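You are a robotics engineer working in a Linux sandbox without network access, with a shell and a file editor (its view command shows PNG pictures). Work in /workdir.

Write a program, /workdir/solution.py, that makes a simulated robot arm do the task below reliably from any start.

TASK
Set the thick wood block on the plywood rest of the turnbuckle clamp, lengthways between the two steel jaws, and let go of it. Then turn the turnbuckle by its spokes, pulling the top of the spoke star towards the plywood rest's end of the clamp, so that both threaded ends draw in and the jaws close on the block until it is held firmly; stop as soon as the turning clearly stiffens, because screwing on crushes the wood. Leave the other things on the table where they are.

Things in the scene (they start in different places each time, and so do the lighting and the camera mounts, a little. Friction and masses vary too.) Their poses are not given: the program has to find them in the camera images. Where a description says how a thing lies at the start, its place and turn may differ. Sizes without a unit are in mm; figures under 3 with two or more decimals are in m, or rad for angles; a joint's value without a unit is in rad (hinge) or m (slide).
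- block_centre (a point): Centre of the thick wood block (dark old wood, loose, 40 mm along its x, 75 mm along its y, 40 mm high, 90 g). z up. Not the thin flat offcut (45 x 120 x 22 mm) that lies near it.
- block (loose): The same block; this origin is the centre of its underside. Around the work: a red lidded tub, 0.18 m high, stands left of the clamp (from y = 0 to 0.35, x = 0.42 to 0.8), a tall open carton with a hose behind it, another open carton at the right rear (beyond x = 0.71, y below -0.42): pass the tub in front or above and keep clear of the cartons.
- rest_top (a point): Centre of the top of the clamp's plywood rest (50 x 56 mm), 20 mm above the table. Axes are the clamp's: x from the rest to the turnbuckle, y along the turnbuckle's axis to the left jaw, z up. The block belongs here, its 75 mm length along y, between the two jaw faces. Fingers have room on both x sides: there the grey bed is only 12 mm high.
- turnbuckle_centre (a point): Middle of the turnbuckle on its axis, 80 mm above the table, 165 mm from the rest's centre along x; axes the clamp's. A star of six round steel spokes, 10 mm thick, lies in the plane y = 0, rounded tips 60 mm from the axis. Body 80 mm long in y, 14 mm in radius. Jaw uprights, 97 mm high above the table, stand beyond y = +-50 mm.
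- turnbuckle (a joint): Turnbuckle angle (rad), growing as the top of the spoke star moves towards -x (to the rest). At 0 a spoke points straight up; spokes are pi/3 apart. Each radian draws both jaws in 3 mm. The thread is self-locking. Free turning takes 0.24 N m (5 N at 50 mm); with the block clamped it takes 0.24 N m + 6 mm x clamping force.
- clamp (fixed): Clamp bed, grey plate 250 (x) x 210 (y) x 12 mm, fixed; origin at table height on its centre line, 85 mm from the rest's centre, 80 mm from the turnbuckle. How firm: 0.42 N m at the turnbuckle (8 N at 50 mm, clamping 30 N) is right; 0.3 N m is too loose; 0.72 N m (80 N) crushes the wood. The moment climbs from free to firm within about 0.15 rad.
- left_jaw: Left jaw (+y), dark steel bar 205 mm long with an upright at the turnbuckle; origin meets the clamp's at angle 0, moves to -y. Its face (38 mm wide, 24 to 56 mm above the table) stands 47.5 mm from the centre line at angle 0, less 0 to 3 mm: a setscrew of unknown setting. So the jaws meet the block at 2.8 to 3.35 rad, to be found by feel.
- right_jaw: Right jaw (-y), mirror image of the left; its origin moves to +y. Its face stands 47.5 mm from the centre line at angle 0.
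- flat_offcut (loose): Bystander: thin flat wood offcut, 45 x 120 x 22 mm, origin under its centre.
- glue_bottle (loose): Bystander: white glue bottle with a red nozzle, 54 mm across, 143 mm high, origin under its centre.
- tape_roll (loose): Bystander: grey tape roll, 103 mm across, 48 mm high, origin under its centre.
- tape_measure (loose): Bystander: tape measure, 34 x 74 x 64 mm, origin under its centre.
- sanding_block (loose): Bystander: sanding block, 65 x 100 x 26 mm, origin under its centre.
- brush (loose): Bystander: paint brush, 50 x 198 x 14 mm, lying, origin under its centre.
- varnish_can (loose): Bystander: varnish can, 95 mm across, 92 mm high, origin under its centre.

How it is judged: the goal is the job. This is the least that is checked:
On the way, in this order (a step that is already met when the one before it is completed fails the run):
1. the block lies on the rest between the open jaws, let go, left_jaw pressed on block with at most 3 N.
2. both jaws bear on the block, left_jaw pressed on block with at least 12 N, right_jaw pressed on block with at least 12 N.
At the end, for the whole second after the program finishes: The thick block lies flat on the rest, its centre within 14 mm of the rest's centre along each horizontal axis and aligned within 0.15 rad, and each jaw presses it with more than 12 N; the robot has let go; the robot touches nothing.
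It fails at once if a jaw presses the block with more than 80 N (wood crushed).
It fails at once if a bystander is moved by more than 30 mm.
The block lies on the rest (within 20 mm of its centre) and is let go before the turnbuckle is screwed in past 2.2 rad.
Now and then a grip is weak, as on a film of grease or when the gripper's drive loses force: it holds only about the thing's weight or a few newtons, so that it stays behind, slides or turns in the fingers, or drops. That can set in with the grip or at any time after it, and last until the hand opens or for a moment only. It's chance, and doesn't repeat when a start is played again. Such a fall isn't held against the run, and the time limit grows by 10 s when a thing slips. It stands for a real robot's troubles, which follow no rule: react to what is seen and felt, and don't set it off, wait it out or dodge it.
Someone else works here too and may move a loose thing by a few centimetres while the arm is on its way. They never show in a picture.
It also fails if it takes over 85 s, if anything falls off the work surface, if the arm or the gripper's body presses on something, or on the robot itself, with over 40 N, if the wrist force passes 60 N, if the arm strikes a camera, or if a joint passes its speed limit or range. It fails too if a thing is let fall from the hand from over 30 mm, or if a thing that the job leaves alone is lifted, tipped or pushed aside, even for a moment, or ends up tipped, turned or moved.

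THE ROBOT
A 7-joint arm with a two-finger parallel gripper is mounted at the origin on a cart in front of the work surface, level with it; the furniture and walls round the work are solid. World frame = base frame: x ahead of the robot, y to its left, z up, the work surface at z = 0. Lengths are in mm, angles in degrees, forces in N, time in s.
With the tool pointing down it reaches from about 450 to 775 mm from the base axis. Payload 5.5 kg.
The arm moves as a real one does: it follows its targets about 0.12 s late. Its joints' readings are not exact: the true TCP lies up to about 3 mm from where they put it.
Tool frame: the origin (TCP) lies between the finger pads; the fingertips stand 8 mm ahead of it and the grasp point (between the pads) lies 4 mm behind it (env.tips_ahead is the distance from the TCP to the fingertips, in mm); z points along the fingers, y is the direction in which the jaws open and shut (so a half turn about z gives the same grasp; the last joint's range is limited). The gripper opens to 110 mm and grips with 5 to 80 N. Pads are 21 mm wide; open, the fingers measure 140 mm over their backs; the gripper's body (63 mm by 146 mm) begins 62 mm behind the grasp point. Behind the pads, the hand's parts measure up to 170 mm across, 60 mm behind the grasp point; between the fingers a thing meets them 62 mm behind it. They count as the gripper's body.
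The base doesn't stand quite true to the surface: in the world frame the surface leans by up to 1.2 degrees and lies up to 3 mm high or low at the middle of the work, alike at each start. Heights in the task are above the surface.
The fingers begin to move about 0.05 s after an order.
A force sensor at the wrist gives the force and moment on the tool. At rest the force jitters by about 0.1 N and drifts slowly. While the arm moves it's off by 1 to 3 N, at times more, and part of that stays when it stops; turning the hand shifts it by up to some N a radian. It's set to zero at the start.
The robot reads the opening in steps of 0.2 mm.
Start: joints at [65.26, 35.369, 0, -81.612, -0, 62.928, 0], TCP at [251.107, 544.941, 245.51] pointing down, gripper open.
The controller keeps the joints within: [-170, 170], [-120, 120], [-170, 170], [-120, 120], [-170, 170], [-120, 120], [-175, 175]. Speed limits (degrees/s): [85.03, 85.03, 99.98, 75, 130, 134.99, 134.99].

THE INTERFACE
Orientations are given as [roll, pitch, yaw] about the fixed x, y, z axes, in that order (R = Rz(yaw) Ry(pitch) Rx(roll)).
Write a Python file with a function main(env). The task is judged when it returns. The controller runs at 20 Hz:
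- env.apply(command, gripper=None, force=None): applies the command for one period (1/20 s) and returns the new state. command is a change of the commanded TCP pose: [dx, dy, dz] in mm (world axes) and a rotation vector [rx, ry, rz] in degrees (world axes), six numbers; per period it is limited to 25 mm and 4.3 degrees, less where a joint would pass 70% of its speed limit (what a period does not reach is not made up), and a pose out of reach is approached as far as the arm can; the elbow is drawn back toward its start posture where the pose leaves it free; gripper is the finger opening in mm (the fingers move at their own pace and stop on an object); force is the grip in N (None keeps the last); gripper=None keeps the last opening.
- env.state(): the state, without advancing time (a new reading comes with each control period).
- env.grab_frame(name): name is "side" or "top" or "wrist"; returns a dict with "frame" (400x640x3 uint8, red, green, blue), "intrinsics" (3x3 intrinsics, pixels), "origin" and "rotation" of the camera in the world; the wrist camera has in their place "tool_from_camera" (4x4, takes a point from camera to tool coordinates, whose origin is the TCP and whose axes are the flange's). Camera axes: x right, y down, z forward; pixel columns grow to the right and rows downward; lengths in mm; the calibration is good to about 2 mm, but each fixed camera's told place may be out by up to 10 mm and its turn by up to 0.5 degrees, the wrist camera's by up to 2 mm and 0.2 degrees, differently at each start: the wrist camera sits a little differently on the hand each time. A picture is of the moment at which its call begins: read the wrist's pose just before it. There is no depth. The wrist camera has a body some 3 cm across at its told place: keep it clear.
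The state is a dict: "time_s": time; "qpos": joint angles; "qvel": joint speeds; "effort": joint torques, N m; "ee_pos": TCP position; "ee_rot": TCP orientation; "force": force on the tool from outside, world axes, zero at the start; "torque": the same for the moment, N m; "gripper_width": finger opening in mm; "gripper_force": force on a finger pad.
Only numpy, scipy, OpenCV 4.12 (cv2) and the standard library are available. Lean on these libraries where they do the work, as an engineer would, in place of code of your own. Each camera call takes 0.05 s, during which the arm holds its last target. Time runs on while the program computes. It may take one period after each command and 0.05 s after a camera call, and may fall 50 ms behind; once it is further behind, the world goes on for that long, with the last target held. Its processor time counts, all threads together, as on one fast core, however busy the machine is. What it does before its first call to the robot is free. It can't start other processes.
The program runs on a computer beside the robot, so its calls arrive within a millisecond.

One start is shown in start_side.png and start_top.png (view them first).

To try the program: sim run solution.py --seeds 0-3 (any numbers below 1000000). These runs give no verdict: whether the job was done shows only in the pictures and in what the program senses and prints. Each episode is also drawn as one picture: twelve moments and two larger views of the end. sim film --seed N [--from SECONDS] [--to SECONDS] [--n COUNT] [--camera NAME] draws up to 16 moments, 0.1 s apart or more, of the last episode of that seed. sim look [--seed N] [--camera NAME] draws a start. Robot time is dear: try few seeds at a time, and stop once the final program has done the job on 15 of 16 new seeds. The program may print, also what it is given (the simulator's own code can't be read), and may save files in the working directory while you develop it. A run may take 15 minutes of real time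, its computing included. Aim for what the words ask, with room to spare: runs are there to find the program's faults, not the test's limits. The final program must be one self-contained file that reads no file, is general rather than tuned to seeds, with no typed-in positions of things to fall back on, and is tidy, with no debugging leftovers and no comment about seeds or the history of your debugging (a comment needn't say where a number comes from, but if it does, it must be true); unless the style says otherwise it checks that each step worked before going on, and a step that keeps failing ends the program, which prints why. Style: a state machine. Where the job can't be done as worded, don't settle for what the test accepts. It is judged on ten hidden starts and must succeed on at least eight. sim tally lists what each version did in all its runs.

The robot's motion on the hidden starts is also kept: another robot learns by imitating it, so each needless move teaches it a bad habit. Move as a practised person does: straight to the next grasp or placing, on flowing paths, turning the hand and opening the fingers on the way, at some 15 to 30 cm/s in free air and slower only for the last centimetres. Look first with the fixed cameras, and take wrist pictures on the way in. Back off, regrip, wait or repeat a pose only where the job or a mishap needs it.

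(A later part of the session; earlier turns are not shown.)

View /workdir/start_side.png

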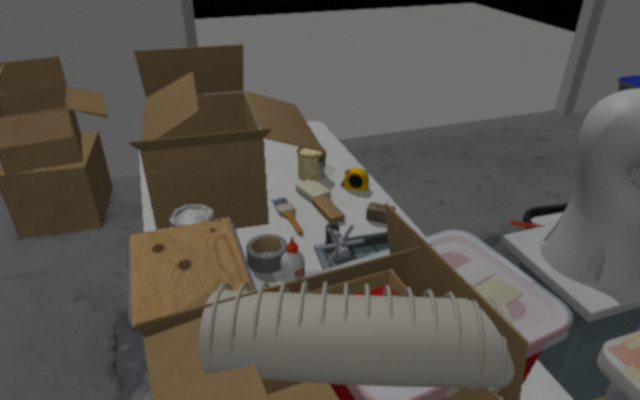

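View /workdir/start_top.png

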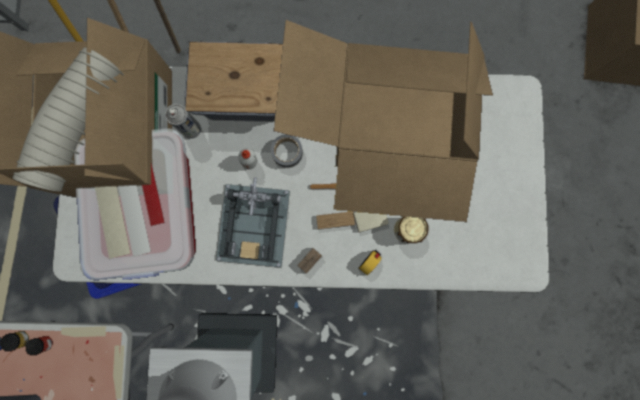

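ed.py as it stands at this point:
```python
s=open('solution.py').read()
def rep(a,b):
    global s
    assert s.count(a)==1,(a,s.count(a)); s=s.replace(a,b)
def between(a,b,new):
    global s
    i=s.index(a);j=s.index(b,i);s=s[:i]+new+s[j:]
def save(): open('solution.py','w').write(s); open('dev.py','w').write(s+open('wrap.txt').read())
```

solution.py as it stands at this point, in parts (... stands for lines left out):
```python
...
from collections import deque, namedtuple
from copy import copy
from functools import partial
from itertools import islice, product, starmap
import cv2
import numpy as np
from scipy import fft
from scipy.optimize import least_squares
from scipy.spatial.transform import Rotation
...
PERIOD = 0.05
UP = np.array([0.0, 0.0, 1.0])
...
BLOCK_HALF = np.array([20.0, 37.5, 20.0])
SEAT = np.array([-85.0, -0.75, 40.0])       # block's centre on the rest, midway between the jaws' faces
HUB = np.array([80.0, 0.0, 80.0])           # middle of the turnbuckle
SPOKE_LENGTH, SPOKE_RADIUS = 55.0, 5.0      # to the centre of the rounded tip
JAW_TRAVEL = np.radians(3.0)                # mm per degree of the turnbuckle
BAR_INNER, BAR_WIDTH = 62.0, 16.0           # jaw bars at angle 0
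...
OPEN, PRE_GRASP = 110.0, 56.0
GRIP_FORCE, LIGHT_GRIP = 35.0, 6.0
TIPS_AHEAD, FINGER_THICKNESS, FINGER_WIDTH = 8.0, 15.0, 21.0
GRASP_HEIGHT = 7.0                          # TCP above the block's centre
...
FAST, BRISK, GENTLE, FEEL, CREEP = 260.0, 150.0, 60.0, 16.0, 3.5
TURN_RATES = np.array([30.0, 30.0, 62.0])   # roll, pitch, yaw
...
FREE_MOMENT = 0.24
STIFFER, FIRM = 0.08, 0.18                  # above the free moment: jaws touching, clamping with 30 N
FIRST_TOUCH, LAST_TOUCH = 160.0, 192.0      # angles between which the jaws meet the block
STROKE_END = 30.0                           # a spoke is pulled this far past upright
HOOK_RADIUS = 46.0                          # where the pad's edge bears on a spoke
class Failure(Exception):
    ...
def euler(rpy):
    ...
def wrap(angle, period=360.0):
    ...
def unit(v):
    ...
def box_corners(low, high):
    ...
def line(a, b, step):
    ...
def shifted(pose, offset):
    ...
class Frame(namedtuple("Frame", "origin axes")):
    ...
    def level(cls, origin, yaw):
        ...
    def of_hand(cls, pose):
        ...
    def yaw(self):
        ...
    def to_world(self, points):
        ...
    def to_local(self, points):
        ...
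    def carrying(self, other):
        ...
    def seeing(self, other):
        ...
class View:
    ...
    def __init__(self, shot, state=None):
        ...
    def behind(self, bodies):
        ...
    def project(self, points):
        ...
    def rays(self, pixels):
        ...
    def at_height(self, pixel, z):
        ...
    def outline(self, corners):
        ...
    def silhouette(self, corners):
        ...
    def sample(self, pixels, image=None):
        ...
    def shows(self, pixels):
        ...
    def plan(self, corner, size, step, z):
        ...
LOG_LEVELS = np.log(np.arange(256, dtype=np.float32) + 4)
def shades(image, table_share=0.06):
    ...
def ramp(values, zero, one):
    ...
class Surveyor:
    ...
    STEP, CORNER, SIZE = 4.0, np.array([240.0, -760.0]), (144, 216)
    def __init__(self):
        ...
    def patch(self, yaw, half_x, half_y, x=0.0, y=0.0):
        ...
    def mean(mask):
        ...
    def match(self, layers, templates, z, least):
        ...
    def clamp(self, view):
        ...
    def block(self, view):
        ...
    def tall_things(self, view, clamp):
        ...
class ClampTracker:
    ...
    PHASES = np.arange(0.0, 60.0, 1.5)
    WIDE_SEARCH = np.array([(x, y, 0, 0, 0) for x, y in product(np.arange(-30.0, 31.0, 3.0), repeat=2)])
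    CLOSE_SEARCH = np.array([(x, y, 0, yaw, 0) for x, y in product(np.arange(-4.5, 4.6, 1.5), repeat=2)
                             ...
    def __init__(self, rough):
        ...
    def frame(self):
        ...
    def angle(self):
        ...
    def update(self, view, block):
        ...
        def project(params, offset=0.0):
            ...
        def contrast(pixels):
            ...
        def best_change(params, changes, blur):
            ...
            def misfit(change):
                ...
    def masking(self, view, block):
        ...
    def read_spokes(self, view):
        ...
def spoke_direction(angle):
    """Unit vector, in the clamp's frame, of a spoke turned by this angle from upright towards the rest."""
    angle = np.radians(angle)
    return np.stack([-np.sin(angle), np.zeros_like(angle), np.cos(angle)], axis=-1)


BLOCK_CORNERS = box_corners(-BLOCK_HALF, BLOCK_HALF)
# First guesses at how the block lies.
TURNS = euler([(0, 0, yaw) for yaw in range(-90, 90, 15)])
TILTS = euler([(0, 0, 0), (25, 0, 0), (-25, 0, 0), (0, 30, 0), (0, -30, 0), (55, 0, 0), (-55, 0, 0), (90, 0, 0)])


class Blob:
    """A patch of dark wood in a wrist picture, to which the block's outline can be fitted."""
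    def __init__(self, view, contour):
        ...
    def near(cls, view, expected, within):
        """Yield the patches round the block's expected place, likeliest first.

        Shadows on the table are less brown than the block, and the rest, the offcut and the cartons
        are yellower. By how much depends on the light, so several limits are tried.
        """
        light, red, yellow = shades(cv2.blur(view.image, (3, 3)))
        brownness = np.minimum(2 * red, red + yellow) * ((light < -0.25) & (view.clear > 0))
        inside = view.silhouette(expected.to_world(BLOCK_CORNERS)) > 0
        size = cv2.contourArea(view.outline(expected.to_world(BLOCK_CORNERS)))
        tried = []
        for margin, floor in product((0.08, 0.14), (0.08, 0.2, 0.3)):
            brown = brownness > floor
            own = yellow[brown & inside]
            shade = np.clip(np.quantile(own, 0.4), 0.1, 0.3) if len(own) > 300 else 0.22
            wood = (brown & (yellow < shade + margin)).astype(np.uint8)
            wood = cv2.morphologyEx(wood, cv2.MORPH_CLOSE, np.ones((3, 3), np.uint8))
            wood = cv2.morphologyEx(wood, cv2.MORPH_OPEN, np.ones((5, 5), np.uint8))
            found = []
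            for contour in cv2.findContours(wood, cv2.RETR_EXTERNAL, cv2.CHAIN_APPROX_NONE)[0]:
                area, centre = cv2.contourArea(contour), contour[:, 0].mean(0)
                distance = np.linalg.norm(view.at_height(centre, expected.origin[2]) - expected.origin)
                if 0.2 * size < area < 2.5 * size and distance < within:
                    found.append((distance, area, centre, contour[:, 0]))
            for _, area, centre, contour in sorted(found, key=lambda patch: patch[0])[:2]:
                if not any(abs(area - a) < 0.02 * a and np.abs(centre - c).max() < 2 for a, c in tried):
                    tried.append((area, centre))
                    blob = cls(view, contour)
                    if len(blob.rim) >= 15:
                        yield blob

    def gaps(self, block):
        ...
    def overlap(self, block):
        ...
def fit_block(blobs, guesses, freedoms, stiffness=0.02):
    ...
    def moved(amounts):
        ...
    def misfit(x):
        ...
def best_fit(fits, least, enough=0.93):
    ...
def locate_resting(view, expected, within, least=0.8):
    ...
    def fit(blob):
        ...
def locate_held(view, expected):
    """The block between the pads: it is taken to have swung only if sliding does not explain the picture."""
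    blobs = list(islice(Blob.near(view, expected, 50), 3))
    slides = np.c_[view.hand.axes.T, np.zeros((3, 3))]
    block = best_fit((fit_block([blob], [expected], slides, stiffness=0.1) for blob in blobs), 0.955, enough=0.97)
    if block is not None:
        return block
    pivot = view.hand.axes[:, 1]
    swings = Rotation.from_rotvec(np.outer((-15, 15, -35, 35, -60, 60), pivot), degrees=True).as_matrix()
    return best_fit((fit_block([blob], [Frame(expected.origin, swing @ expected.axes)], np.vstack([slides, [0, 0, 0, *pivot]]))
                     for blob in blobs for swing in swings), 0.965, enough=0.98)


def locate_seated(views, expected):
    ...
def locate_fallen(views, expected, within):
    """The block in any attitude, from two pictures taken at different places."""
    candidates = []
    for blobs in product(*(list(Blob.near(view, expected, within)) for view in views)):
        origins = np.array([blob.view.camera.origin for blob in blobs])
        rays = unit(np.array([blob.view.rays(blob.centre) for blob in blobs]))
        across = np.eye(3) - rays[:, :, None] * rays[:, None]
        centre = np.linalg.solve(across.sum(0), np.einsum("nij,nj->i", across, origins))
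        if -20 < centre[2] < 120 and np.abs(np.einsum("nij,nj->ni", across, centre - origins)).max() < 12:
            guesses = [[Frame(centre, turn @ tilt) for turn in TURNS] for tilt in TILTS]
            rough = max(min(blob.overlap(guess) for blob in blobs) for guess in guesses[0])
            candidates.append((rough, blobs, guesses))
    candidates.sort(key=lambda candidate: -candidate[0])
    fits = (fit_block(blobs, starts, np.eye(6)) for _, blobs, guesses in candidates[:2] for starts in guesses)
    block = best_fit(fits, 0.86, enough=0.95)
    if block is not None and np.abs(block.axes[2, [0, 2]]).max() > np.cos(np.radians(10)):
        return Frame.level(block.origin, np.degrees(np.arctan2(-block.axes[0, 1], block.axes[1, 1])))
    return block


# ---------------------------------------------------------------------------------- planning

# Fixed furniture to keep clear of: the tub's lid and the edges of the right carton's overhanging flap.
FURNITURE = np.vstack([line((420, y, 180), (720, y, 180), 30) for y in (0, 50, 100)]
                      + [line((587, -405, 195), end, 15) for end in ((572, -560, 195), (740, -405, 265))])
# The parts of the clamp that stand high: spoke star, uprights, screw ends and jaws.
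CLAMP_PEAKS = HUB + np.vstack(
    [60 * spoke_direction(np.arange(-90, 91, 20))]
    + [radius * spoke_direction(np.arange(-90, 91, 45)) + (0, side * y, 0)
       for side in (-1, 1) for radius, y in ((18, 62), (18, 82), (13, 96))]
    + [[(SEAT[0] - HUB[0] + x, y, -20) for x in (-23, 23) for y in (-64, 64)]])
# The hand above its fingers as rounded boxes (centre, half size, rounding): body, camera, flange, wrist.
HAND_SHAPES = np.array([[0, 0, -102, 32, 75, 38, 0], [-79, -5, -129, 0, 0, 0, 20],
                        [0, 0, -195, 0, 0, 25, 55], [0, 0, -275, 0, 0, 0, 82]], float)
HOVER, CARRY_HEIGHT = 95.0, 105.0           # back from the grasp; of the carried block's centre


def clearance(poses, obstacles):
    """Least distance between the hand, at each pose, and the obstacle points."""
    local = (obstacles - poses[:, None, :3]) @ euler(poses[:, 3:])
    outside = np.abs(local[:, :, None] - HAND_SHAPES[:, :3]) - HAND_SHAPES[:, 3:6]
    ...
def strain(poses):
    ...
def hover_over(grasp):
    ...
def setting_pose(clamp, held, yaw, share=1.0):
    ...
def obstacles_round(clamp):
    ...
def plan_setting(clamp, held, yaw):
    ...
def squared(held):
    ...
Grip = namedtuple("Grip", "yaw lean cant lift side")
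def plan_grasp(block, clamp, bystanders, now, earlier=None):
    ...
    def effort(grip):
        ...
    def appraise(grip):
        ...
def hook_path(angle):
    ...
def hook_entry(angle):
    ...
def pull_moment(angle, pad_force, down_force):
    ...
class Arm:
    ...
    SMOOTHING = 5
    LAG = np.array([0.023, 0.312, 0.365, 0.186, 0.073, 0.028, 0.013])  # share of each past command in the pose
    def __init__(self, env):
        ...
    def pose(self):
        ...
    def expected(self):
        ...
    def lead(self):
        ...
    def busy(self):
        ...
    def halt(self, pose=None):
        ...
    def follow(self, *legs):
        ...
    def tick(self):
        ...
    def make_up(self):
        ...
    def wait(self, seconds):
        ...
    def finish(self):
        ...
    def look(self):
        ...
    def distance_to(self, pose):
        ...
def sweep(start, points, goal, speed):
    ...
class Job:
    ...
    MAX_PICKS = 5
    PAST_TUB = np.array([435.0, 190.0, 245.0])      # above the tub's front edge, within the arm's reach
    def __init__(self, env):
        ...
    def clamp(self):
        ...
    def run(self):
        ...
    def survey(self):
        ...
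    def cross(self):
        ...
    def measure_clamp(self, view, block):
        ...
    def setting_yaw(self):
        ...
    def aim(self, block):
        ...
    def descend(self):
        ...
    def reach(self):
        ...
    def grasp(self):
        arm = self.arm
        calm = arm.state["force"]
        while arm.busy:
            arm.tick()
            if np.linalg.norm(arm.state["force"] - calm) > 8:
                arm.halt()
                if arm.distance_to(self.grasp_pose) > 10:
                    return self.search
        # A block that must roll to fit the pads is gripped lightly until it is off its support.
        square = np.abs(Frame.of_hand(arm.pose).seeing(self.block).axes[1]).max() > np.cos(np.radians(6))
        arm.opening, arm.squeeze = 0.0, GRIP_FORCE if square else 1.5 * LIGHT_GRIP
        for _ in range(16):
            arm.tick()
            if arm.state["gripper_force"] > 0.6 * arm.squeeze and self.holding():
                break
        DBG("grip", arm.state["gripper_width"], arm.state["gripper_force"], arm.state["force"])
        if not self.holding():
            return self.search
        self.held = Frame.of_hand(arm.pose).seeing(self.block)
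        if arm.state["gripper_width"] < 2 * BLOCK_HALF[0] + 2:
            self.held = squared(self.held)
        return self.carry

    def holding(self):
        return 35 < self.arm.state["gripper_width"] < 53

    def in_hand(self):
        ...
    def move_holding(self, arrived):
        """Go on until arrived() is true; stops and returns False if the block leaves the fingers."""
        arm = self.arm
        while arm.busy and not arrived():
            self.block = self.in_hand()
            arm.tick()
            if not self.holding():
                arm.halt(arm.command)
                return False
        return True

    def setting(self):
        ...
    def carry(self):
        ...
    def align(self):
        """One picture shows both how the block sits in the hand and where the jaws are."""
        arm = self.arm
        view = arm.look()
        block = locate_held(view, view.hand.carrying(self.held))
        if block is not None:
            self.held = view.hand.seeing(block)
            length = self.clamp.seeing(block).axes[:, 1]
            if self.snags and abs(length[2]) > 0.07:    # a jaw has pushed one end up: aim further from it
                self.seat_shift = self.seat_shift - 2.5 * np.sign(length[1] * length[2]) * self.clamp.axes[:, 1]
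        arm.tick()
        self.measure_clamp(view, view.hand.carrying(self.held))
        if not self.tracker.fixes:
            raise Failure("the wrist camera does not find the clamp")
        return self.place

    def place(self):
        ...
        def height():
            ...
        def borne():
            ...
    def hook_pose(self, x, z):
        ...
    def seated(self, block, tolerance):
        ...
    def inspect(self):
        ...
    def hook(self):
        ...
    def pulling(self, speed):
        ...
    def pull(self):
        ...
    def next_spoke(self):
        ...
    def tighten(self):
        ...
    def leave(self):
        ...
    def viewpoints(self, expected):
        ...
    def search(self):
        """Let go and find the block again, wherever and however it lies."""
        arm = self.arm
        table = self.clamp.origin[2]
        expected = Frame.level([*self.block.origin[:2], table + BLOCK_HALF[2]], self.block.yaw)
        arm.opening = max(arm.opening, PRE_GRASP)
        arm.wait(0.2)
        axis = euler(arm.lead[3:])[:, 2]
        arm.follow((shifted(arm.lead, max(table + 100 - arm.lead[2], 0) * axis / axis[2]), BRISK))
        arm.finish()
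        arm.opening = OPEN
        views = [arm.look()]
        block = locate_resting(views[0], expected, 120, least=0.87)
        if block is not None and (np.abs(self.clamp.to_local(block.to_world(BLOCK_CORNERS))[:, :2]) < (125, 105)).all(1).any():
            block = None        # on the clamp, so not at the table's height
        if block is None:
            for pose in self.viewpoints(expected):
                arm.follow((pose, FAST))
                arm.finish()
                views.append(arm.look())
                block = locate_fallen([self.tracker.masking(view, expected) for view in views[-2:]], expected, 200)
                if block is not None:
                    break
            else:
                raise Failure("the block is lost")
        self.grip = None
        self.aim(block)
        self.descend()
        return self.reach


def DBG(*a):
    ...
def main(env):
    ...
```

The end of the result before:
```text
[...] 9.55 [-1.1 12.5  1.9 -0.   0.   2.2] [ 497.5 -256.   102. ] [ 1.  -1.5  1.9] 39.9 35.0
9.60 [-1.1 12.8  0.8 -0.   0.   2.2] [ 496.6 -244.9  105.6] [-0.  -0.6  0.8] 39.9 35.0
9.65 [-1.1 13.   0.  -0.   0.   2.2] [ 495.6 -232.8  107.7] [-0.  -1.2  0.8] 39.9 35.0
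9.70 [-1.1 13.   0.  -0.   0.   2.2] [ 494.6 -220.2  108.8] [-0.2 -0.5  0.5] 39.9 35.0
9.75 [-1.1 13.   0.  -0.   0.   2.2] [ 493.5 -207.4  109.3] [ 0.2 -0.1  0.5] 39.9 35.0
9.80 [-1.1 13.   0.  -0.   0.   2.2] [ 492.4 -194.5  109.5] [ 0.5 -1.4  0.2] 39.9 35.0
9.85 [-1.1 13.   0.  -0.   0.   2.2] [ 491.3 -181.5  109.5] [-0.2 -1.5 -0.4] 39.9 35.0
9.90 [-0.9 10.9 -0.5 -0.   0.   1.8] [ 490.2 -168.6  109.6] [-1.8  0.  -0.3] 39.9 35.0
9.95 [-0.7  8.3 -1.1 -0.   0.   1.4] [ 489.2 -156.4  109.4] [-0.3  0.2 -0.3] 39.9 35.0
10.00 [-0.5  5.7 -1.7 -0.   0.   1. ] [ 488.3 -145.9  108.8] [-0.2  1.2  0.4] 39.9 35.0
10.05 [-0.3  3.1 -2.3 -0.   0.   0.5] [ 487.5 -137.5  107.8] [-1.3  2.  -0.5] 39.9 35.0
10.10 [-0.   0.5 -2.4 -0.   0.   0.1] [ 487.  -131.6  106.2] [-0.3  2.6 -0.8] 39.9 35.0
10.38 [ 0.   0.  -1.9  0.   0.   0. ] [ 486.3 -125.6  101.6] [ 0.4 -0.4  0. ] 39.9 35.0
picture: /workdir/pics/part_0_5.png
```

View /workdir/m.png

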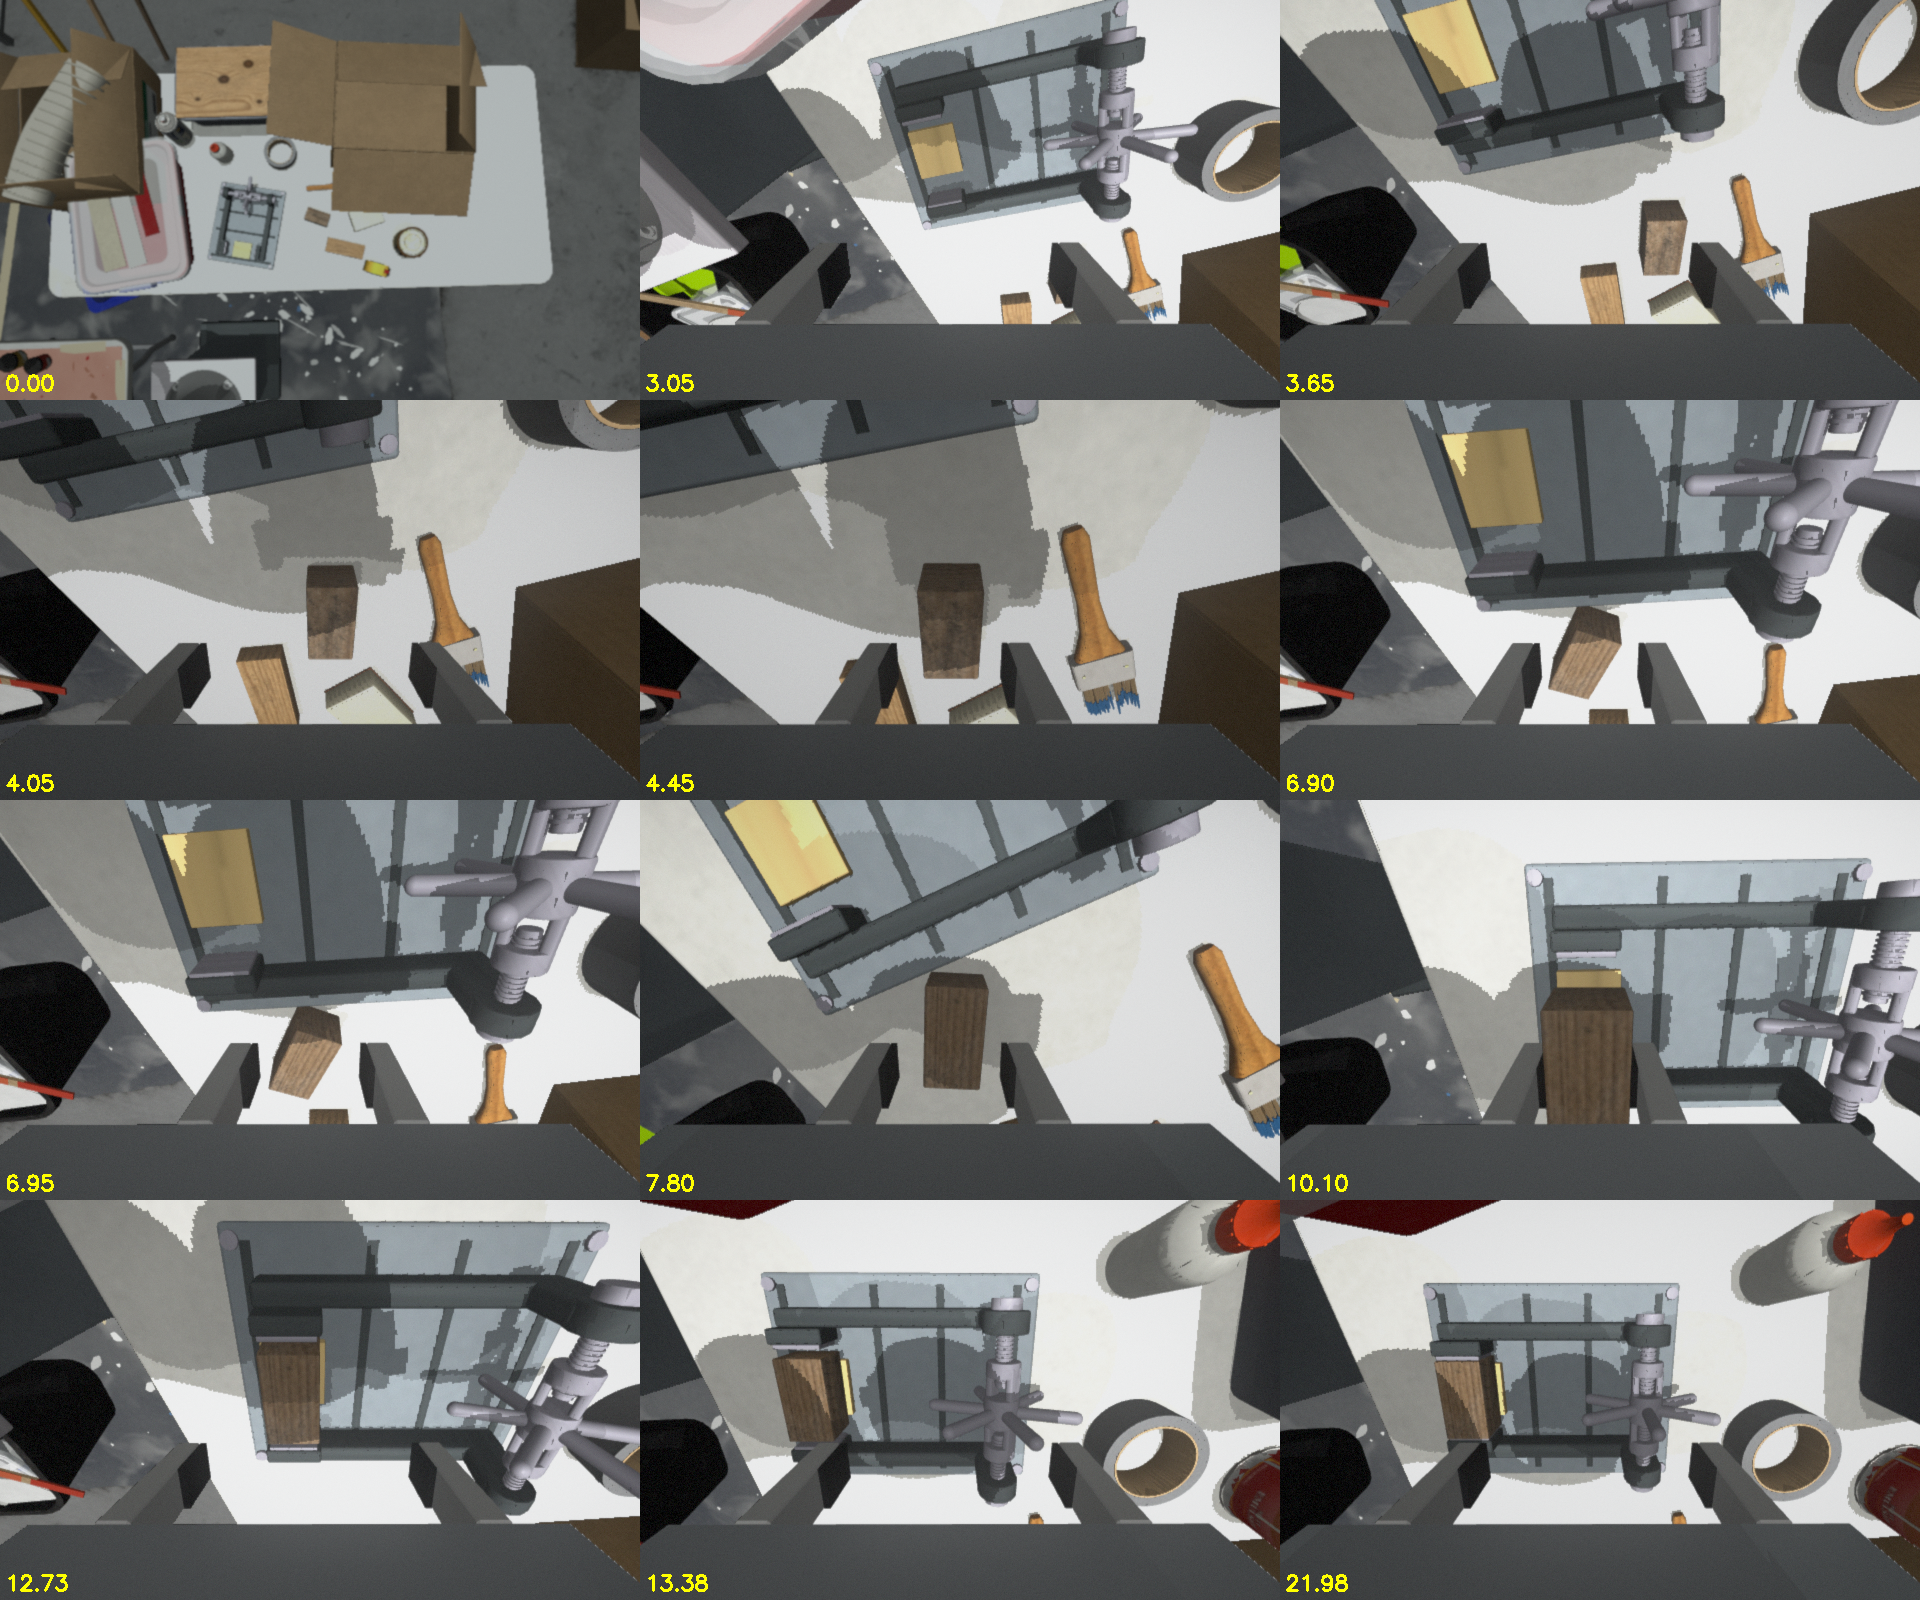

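```bash
cd /workdir; python3 - <<'E'
from ed import *
rep('''        block = locate_held(view, view.hand.carrying(self.held))
''','''        block = locate_held(view.behind([self.clamp.to_world(REST_CORNERS)]), view.hand.carrying(self.held))
''')
rep('''# First guesses at how''','''REST_CORNERS = box_corners((SEAT[0] - 28, -31, 12), (SEAT[0] + 28, 31, 20))     # with 3 mm to spare
# First guesses at how''')
rep('''            if not self.holding():
                arm.halt(arm.command)
                return False
''','''            unloaded = unloaded + 1 if arm.state["gripper_force"] == 0 else 0
            if unloaded > 2 or not self.holding():
                arm.halt(shifted(arm.command, max(arm.pose[2] - arm.command[2], 0) * UP))
                return False
''')
rep('''returns False if the block leaves the fingers."""
        arm = self.arm
''','''returns False if the block leaves the fingers."""
        arm, unloaded = self.arm, 0
''')
rep('return 35 < self','return 37 < self')
rep('95.0, 105.0 ','95.0, 110.0 ')
rep('''        arm.wait(0.2)
        axis = euler(arm.lead[3:])[:, 2]
        arm.follow((shifted(arm.lead, max(table + 100 - arm.lead[2], 0) * axis / axis[2]), BRISK))
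''','''        if arm.state["gripper_force"] > 0 and arm.state["gripper_width"] > 5:
            arm.wait(0.2)
        axis = euler(arm.lead[3:])[:, 2]
        arm.follow((shifted(arm.lead, max(table + 100 - arm.lead[2], 15) * axis / axis[2]), BRISK))
''')
save()
E
sed -i "s/if 2<=s.n<7/if 2<=s.n<5/; s/46\. if/44. if/" inj.py
cat > t16.py <<'E'
from solution import *
import solution,pickle,time,glob,re
np.set_printoptions(precision=1,suppress=True,linewidth=200)
for fn in sorted(glob.glob('d/r_*.pkl')):
    o=pickle.load(open(fn,'rb'));tx=o['txt']
    for i,l in enumerate(tx):
        if 'STATE align' in l:
            t=float(l.split()[0]);n,s,f=[x for x in o['frames'] if abs(x[1]['time_s']-t)<.01][0];v=View(f,s)
            num=lambda l:np.array(re.findall(r'-?\d+\.?\d*',l[l.rindex('['):l.rindex(']')]),float)
            g=num([x for x in tx[:i] if ' plan ' in x][-1]);c=num([x.split('))')[0] for x in tx[:i] if ' clamp True' in x][-1])
            C=Frame.level(c[:3],c[3]);h=Frame.of_hand(g).seeing(Frame.level(g[:3]-[0,0,7],g[5]-90));e=v.hand.carrying(h);out=[]
            for vv in (v,v.behind([C.to_world(REST_CORNERS)])):
                log=[];solution.DBG=lambda *a:log.append(a[-1]);b=locate_held(vv,e);out.append((b and (v.hand.seeing(b).origin-h.origin,round(np.degrees(np.arccos(min(1,e.seeing(b).axes[1,1]))))),np.array(log[:4])*100))
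            print(fn[4:14],g[3:5],*out)
E
python3 t16.py
```

```text
9221497293 [180.   0.] ((array([0.3, 1.9, 0.8]), 0), array([99.1])) (None, array([], dtype=float64))
9221618063 [180.   0.] ((array([-0.8, -0.5, -2. ]), 0), array([98.9])) (None, array([], dtype=float64))
9221877634 [180. -16.] ((array([1.1, 0.3, 0.1]), 0), array([99.2])) ((array([0.6, 0.3, 1.2]), 0), array([98.4]))
9221949184 [180.   0.] ((array([ 0.3,  1.1, -1.2]), 0), array([80.7, 98.9])) (None, array([71.9, 67.9, 54.5, 75.2]))
9222021256 [192.  34.] ((array([-1.4, -0.2, -0.2]), 0), array([99.2])) (None, array([58.9, 58.5, 59.3, 59.3]))
9222084967 [180.  16.] ((array([-0.1,  1.5, -1.8]), 0), array([98.9])) (None, array([], dtype=float64))
9222254662 [180.   8.] ((array([-0.5,  0.2, -1. ]), 0), array([99.6])) (None, array([], dtype=float64))
9222325062 [180.   0.] ((array([-0.2,  0.4,  2.5]), 30), array([91.6, 82.4, 90.9, 97.1])) (None, array([82.4, 83.7, 81. , 86.4]))
9222369440 [180.   0.] (None, array([80.7, 80. , 82. , 84.5])) (None, array([81.6, 45.3, 86.6, 86.6]))
```

```bash
cd /workdir; cat > t17.py <<'E'
from solution import *
import pickle
rows=[]
for fn,t in(('9222325062',10.10),('9221949184',7.8),('9222325062',13.38)):
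    o=pickle.load(open(f'd/r_{fn}.pkl','rb'));n,s,f=[x for x in o['frames'] if abs(x[1]['time_s']-t)<.011][0];v=View(f,s)
    l,r,y=shades(cv2.blur(v.image,(3,3)))
    g=lambda x,a,b:cv2.applyColorMap((ramp(x,a,b)*255).astype(np.uint8),cv2.COLORMAP_JET)
    rows.append(np.hstack([cv2.resize(i[130:340,110:400],None,fx=1.6,fy=1.6) for i in(v.image[...,::-1],g(r,0,.4),g(y,0,.5),g(l,-1.5,0))]))
    print([(float(r[a,b].round(2)),float(y[a,b].round(2)),float(l[a,b].round(2))) for a,b in((178,310),(198,310),(230,310),(300,310))])
cv2.imwrite('m.png',np.vstack(rows))
E
python3 t17.py
```

View /workdir/m.png

```text
[(0.12999999523162842, 0.3499999940395355, -0.5600000023841858), (0.12999999523162842, 0.18000000715255737, -1.3899999856948853), (0.1599999964237213, 0.2199999988079071, -1.25), (0.1899999976158142, 0.23999999463558197, -1.2300000190734863)]
[(0.1899999976158142, 0.3799999952316284, -0.6100000143051147), (0.20999999344348907, 0.25, -1.3600000143051147), (0.1899999976158142, 0.20999999344348907, -1.4800000190734863), (0.18000000715255737, 0.2199999988079071, -1.3200000524520874)]
[(-0.07000000029802322, -0.029999999329447746, -0.8299999833106995), (-0.05000000074505806, -0.029999999329447746, -0.8600000143051147), (0.009999999776482582, -0.05999999865889549, -0.800000011920929), (0.0, -0.0, 0.0)]
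```

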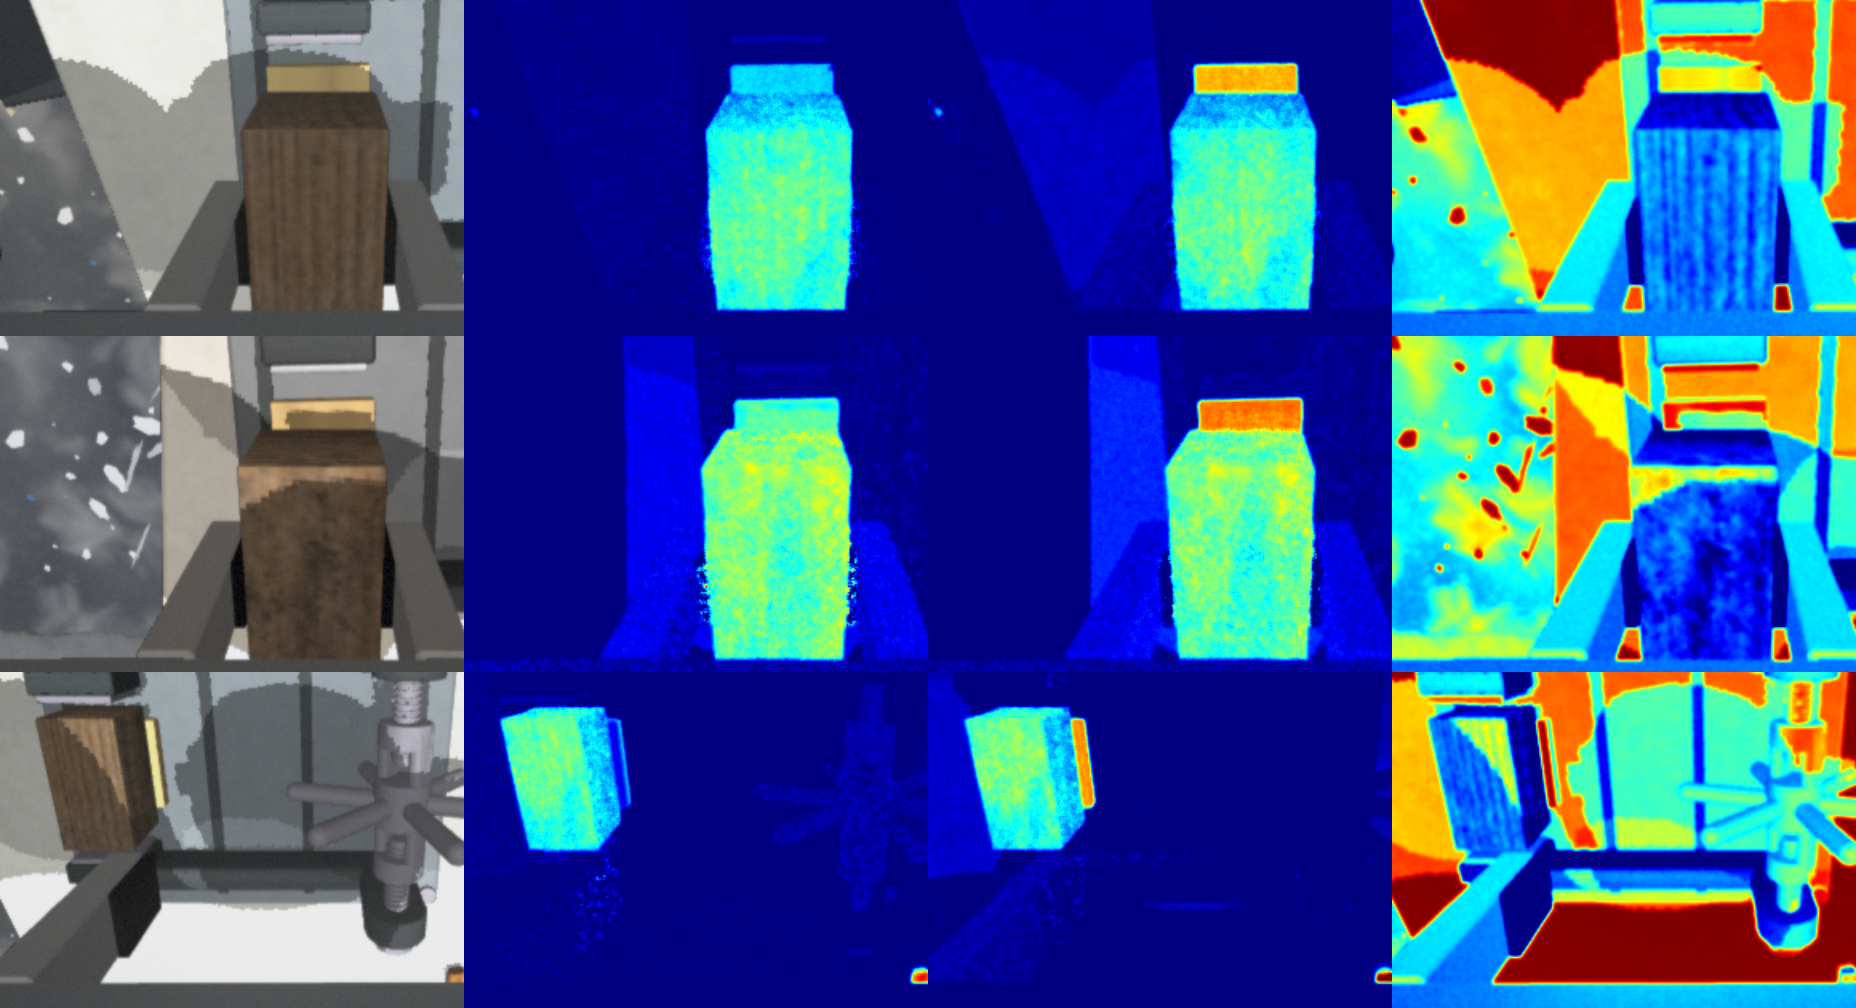

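```bash
cd /workdir; python3 - <<'E'
from ed import *
rep('locate_held(view.behind([self.clamp.to_world(REST_CORNERS)]), ','locate_held(view, ')
between('REST_CORNERS =','# First guesses','')
rep('''            wood = cv2.morphologyEx(wood, cv2.MORPH_CLOSE, np.ones((3, 3), np.uint8))
            wood = cv2.morphologyEx(wood, cv2.MORPH_OPEN,''','''            wood = cv2.morphologyEx(cv2.medianBlur(wood, 5), cv2.MORPH_OPEN,''')
rep('product((0.08, 0.14), (0.08, 0.2, 0.3))','((0.07, 0.08), (0.07, 0.2), (0.04, 0.08), (0.12, 0.08), (0.07, 0.3), (0.12, 0.2))')
rep('for swing in swings), 0.965, enough=0.98)','for swing in swings), 0.975, enough=0.985)')
rep('blobs = list(islice(Blob.near(view, expected, 50), 3))','blobs = list(islice(Blob.near(view, expected, 50), 4))')
rep('for blob in blobs for swing in swings','for blob in blobs[:2] for swing in swings')
rep('0.955, enough=0.97)','0.96, enough=0.975)')
save()
E
sed -i 's/for vv in (v,v.behind(\[C.to_world(REST_CORNERS)\])):/for vv in (v,):/' t16.py; python3 t16.py
cat > t18.py <<'E'
from solution import *
import solution,pickle,time,glob,re
np.set_printoptions(precision=0,suppress=True,linewidth=200)
for fn in sorted(glob.glob('d/r_*.pkl'))[2:]:
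    o=pickle.load(open(fn,'rb'));tx=o['txt'];out=[]
    for l in tx:
        m=re.match(r'(\S+) fit 3 \[(.*?)\] (\S+) .*\] (\S+)',l)
        if m and float(m[4])>.85:
            p=np.array(m[2].split(),float)
            if p[2]>60: continue
            fr=[x for x in o['frames'] if abs(x[1]['time_s']-float(m[1]))<.011 and x[0]=='wrist']
            if not fr: continue
            v=View(fr[0][2],fr[0][1]);log=[];solution.DBG=lambda *a:log.append(a[-1]);t=time.process_time();b=locate_resting(v,Frame.level(p+[12,-15,0],float(m[3])),90)
            out.append('%s>%s(%d,%dms,%s)'%(m[4][2:4],str(max(log or [0]))[2:4],len(log),(time.process_time()-t)*1000,b and round(np.linalg.norm(b.origin-p),1)))
    print(fn[4:14],*out)
E
python3 t18.py
```

```text
9221497293 [180.   0.] ((array([0.4, 1.9, 0.9]), 0), array([98.9]))
9221618063 [180.   0.] ((array([-0.7, -0.4, -1.9]), 0), array([98.8]))
9221877634 [180. -16.] ((array([1.1, 0.4, 0.2]), 0), array([99.]))
9221949184 [180.   0.] ((array([ 0.5,  1.1, -1.4]), 0), array([82.9, 98.8]))
9222021256 [192.  34.] ((array([-1.4, -0.2, -0.2]), 0), array([99.]))
9222084967 [180.  16.] ((array([-0.1,  1.5, -1.7]), 0), array([98.7]))
9222254662 [180.   8.] ((array([-0.5,  0.2, -1. ]), 0), array([99.4]))
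9222325062 [180.   0.] (None, array([91.6, 91.5, 80.3, 89.6]))
9222369440 [180.   0.] (None, array([80.6, 71.5, 76.8, 84.5]))
9220962604
9221205621 92>94(1,49ms,0.3) 95>96(1,31ms,0.1) 96>97(1,22ms,0.1) 89>89(4,74ms,0.2) 90>89(4,110ms,0.4)
9221229816 96>95(1,32ms,0.2) 96>96(1,21ms,0.1) 96>95(1,20ms,0.1) 86>87(3,54ms,2.1) 95>95(1,19ms,1.7) 97>95(1,22ms,1.8) 86>87(4,63ms,0.1) 93>92(4,53ms,1.6) 97>93(1,22ms,1.0) 88>91(3,58ms,0.1)
9221497293 96>95(1,20ms,0.2) 97>96(1,16ms,0.1) 96>95(1,17ms,0.1) 90>90(5,66ms,0.1)
9221535131 97>97(1,23ms,0.0) 97>96(1,23ms,0.2) 98>96(1,24ms,0.0)
9221618063 92>91(3,60ms,0.3) 94>93(1,18ms,0.1) 98>97(1,19ms,0.0) 91>91(3,48ms,0.3)
9221677830
9221877634 97>97(1,19ms,0.0) 97>97(1,18ms,0.0) 98>96(1,21ms,0.1) 91>89(4,108ms,0.3) 87>89(4,100ms,0.8)
9221949184 92>92(2,67ms,0.0) 90>92(2,65ms,1.7) 95>95(1,35ms,0.1) 97>96(1,31ms,0.0) 88>90(5,135ms,0.5) 85>90(5,118ms,0.8) 88>90(5,126ms,0.8)
9222021256 90>91(3,85ms,0.1) 95>95(1,24ms,0.2) 97>96(1,23ms,0.1) 91>91(4,59ms,0.3) 88>91(4,55ms,1.4) 87>91(4,59ms,1.3) 86>91(4,55ms,2.8)
9222084967 97>97(1,14ms,0.1) 98>98(1,16ms,0.0) 99>99(1,19ms,0.0) 92>92(5,71ms,0.4) 89>92(5,74ms,1.1) 90>92(5,76ms,1.1) 90>92(5,72ms,2.0)
9222254662 96>96(1,15ms,0.1) 98>98(1,15ms,0.1) 99>99(1,18ms,0.1) 98>98(1,15ms,0.1) 98>96(1,19ms,0.1) 92>91(5,57ms,0.4) 87>91(5,54ms,0.3) 93>91(5,59ms,0.3)
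9222325062 91>91(3,47ms,0.0) 95>94(1,16ms,0.1) 96>96(1,16ms,0.1) 94>93(1,16ms,0.0) 94>93(1,18ms,0.1) 97>97(1,17ms,0.0) 91>90(4,59ms,0.4) 86>90(4,58ms,1.0)
9222369440 96>96(1,17ms,0.1) 96>95(1,18ms,0.1) 97>97(1,17ms,0.0)
```

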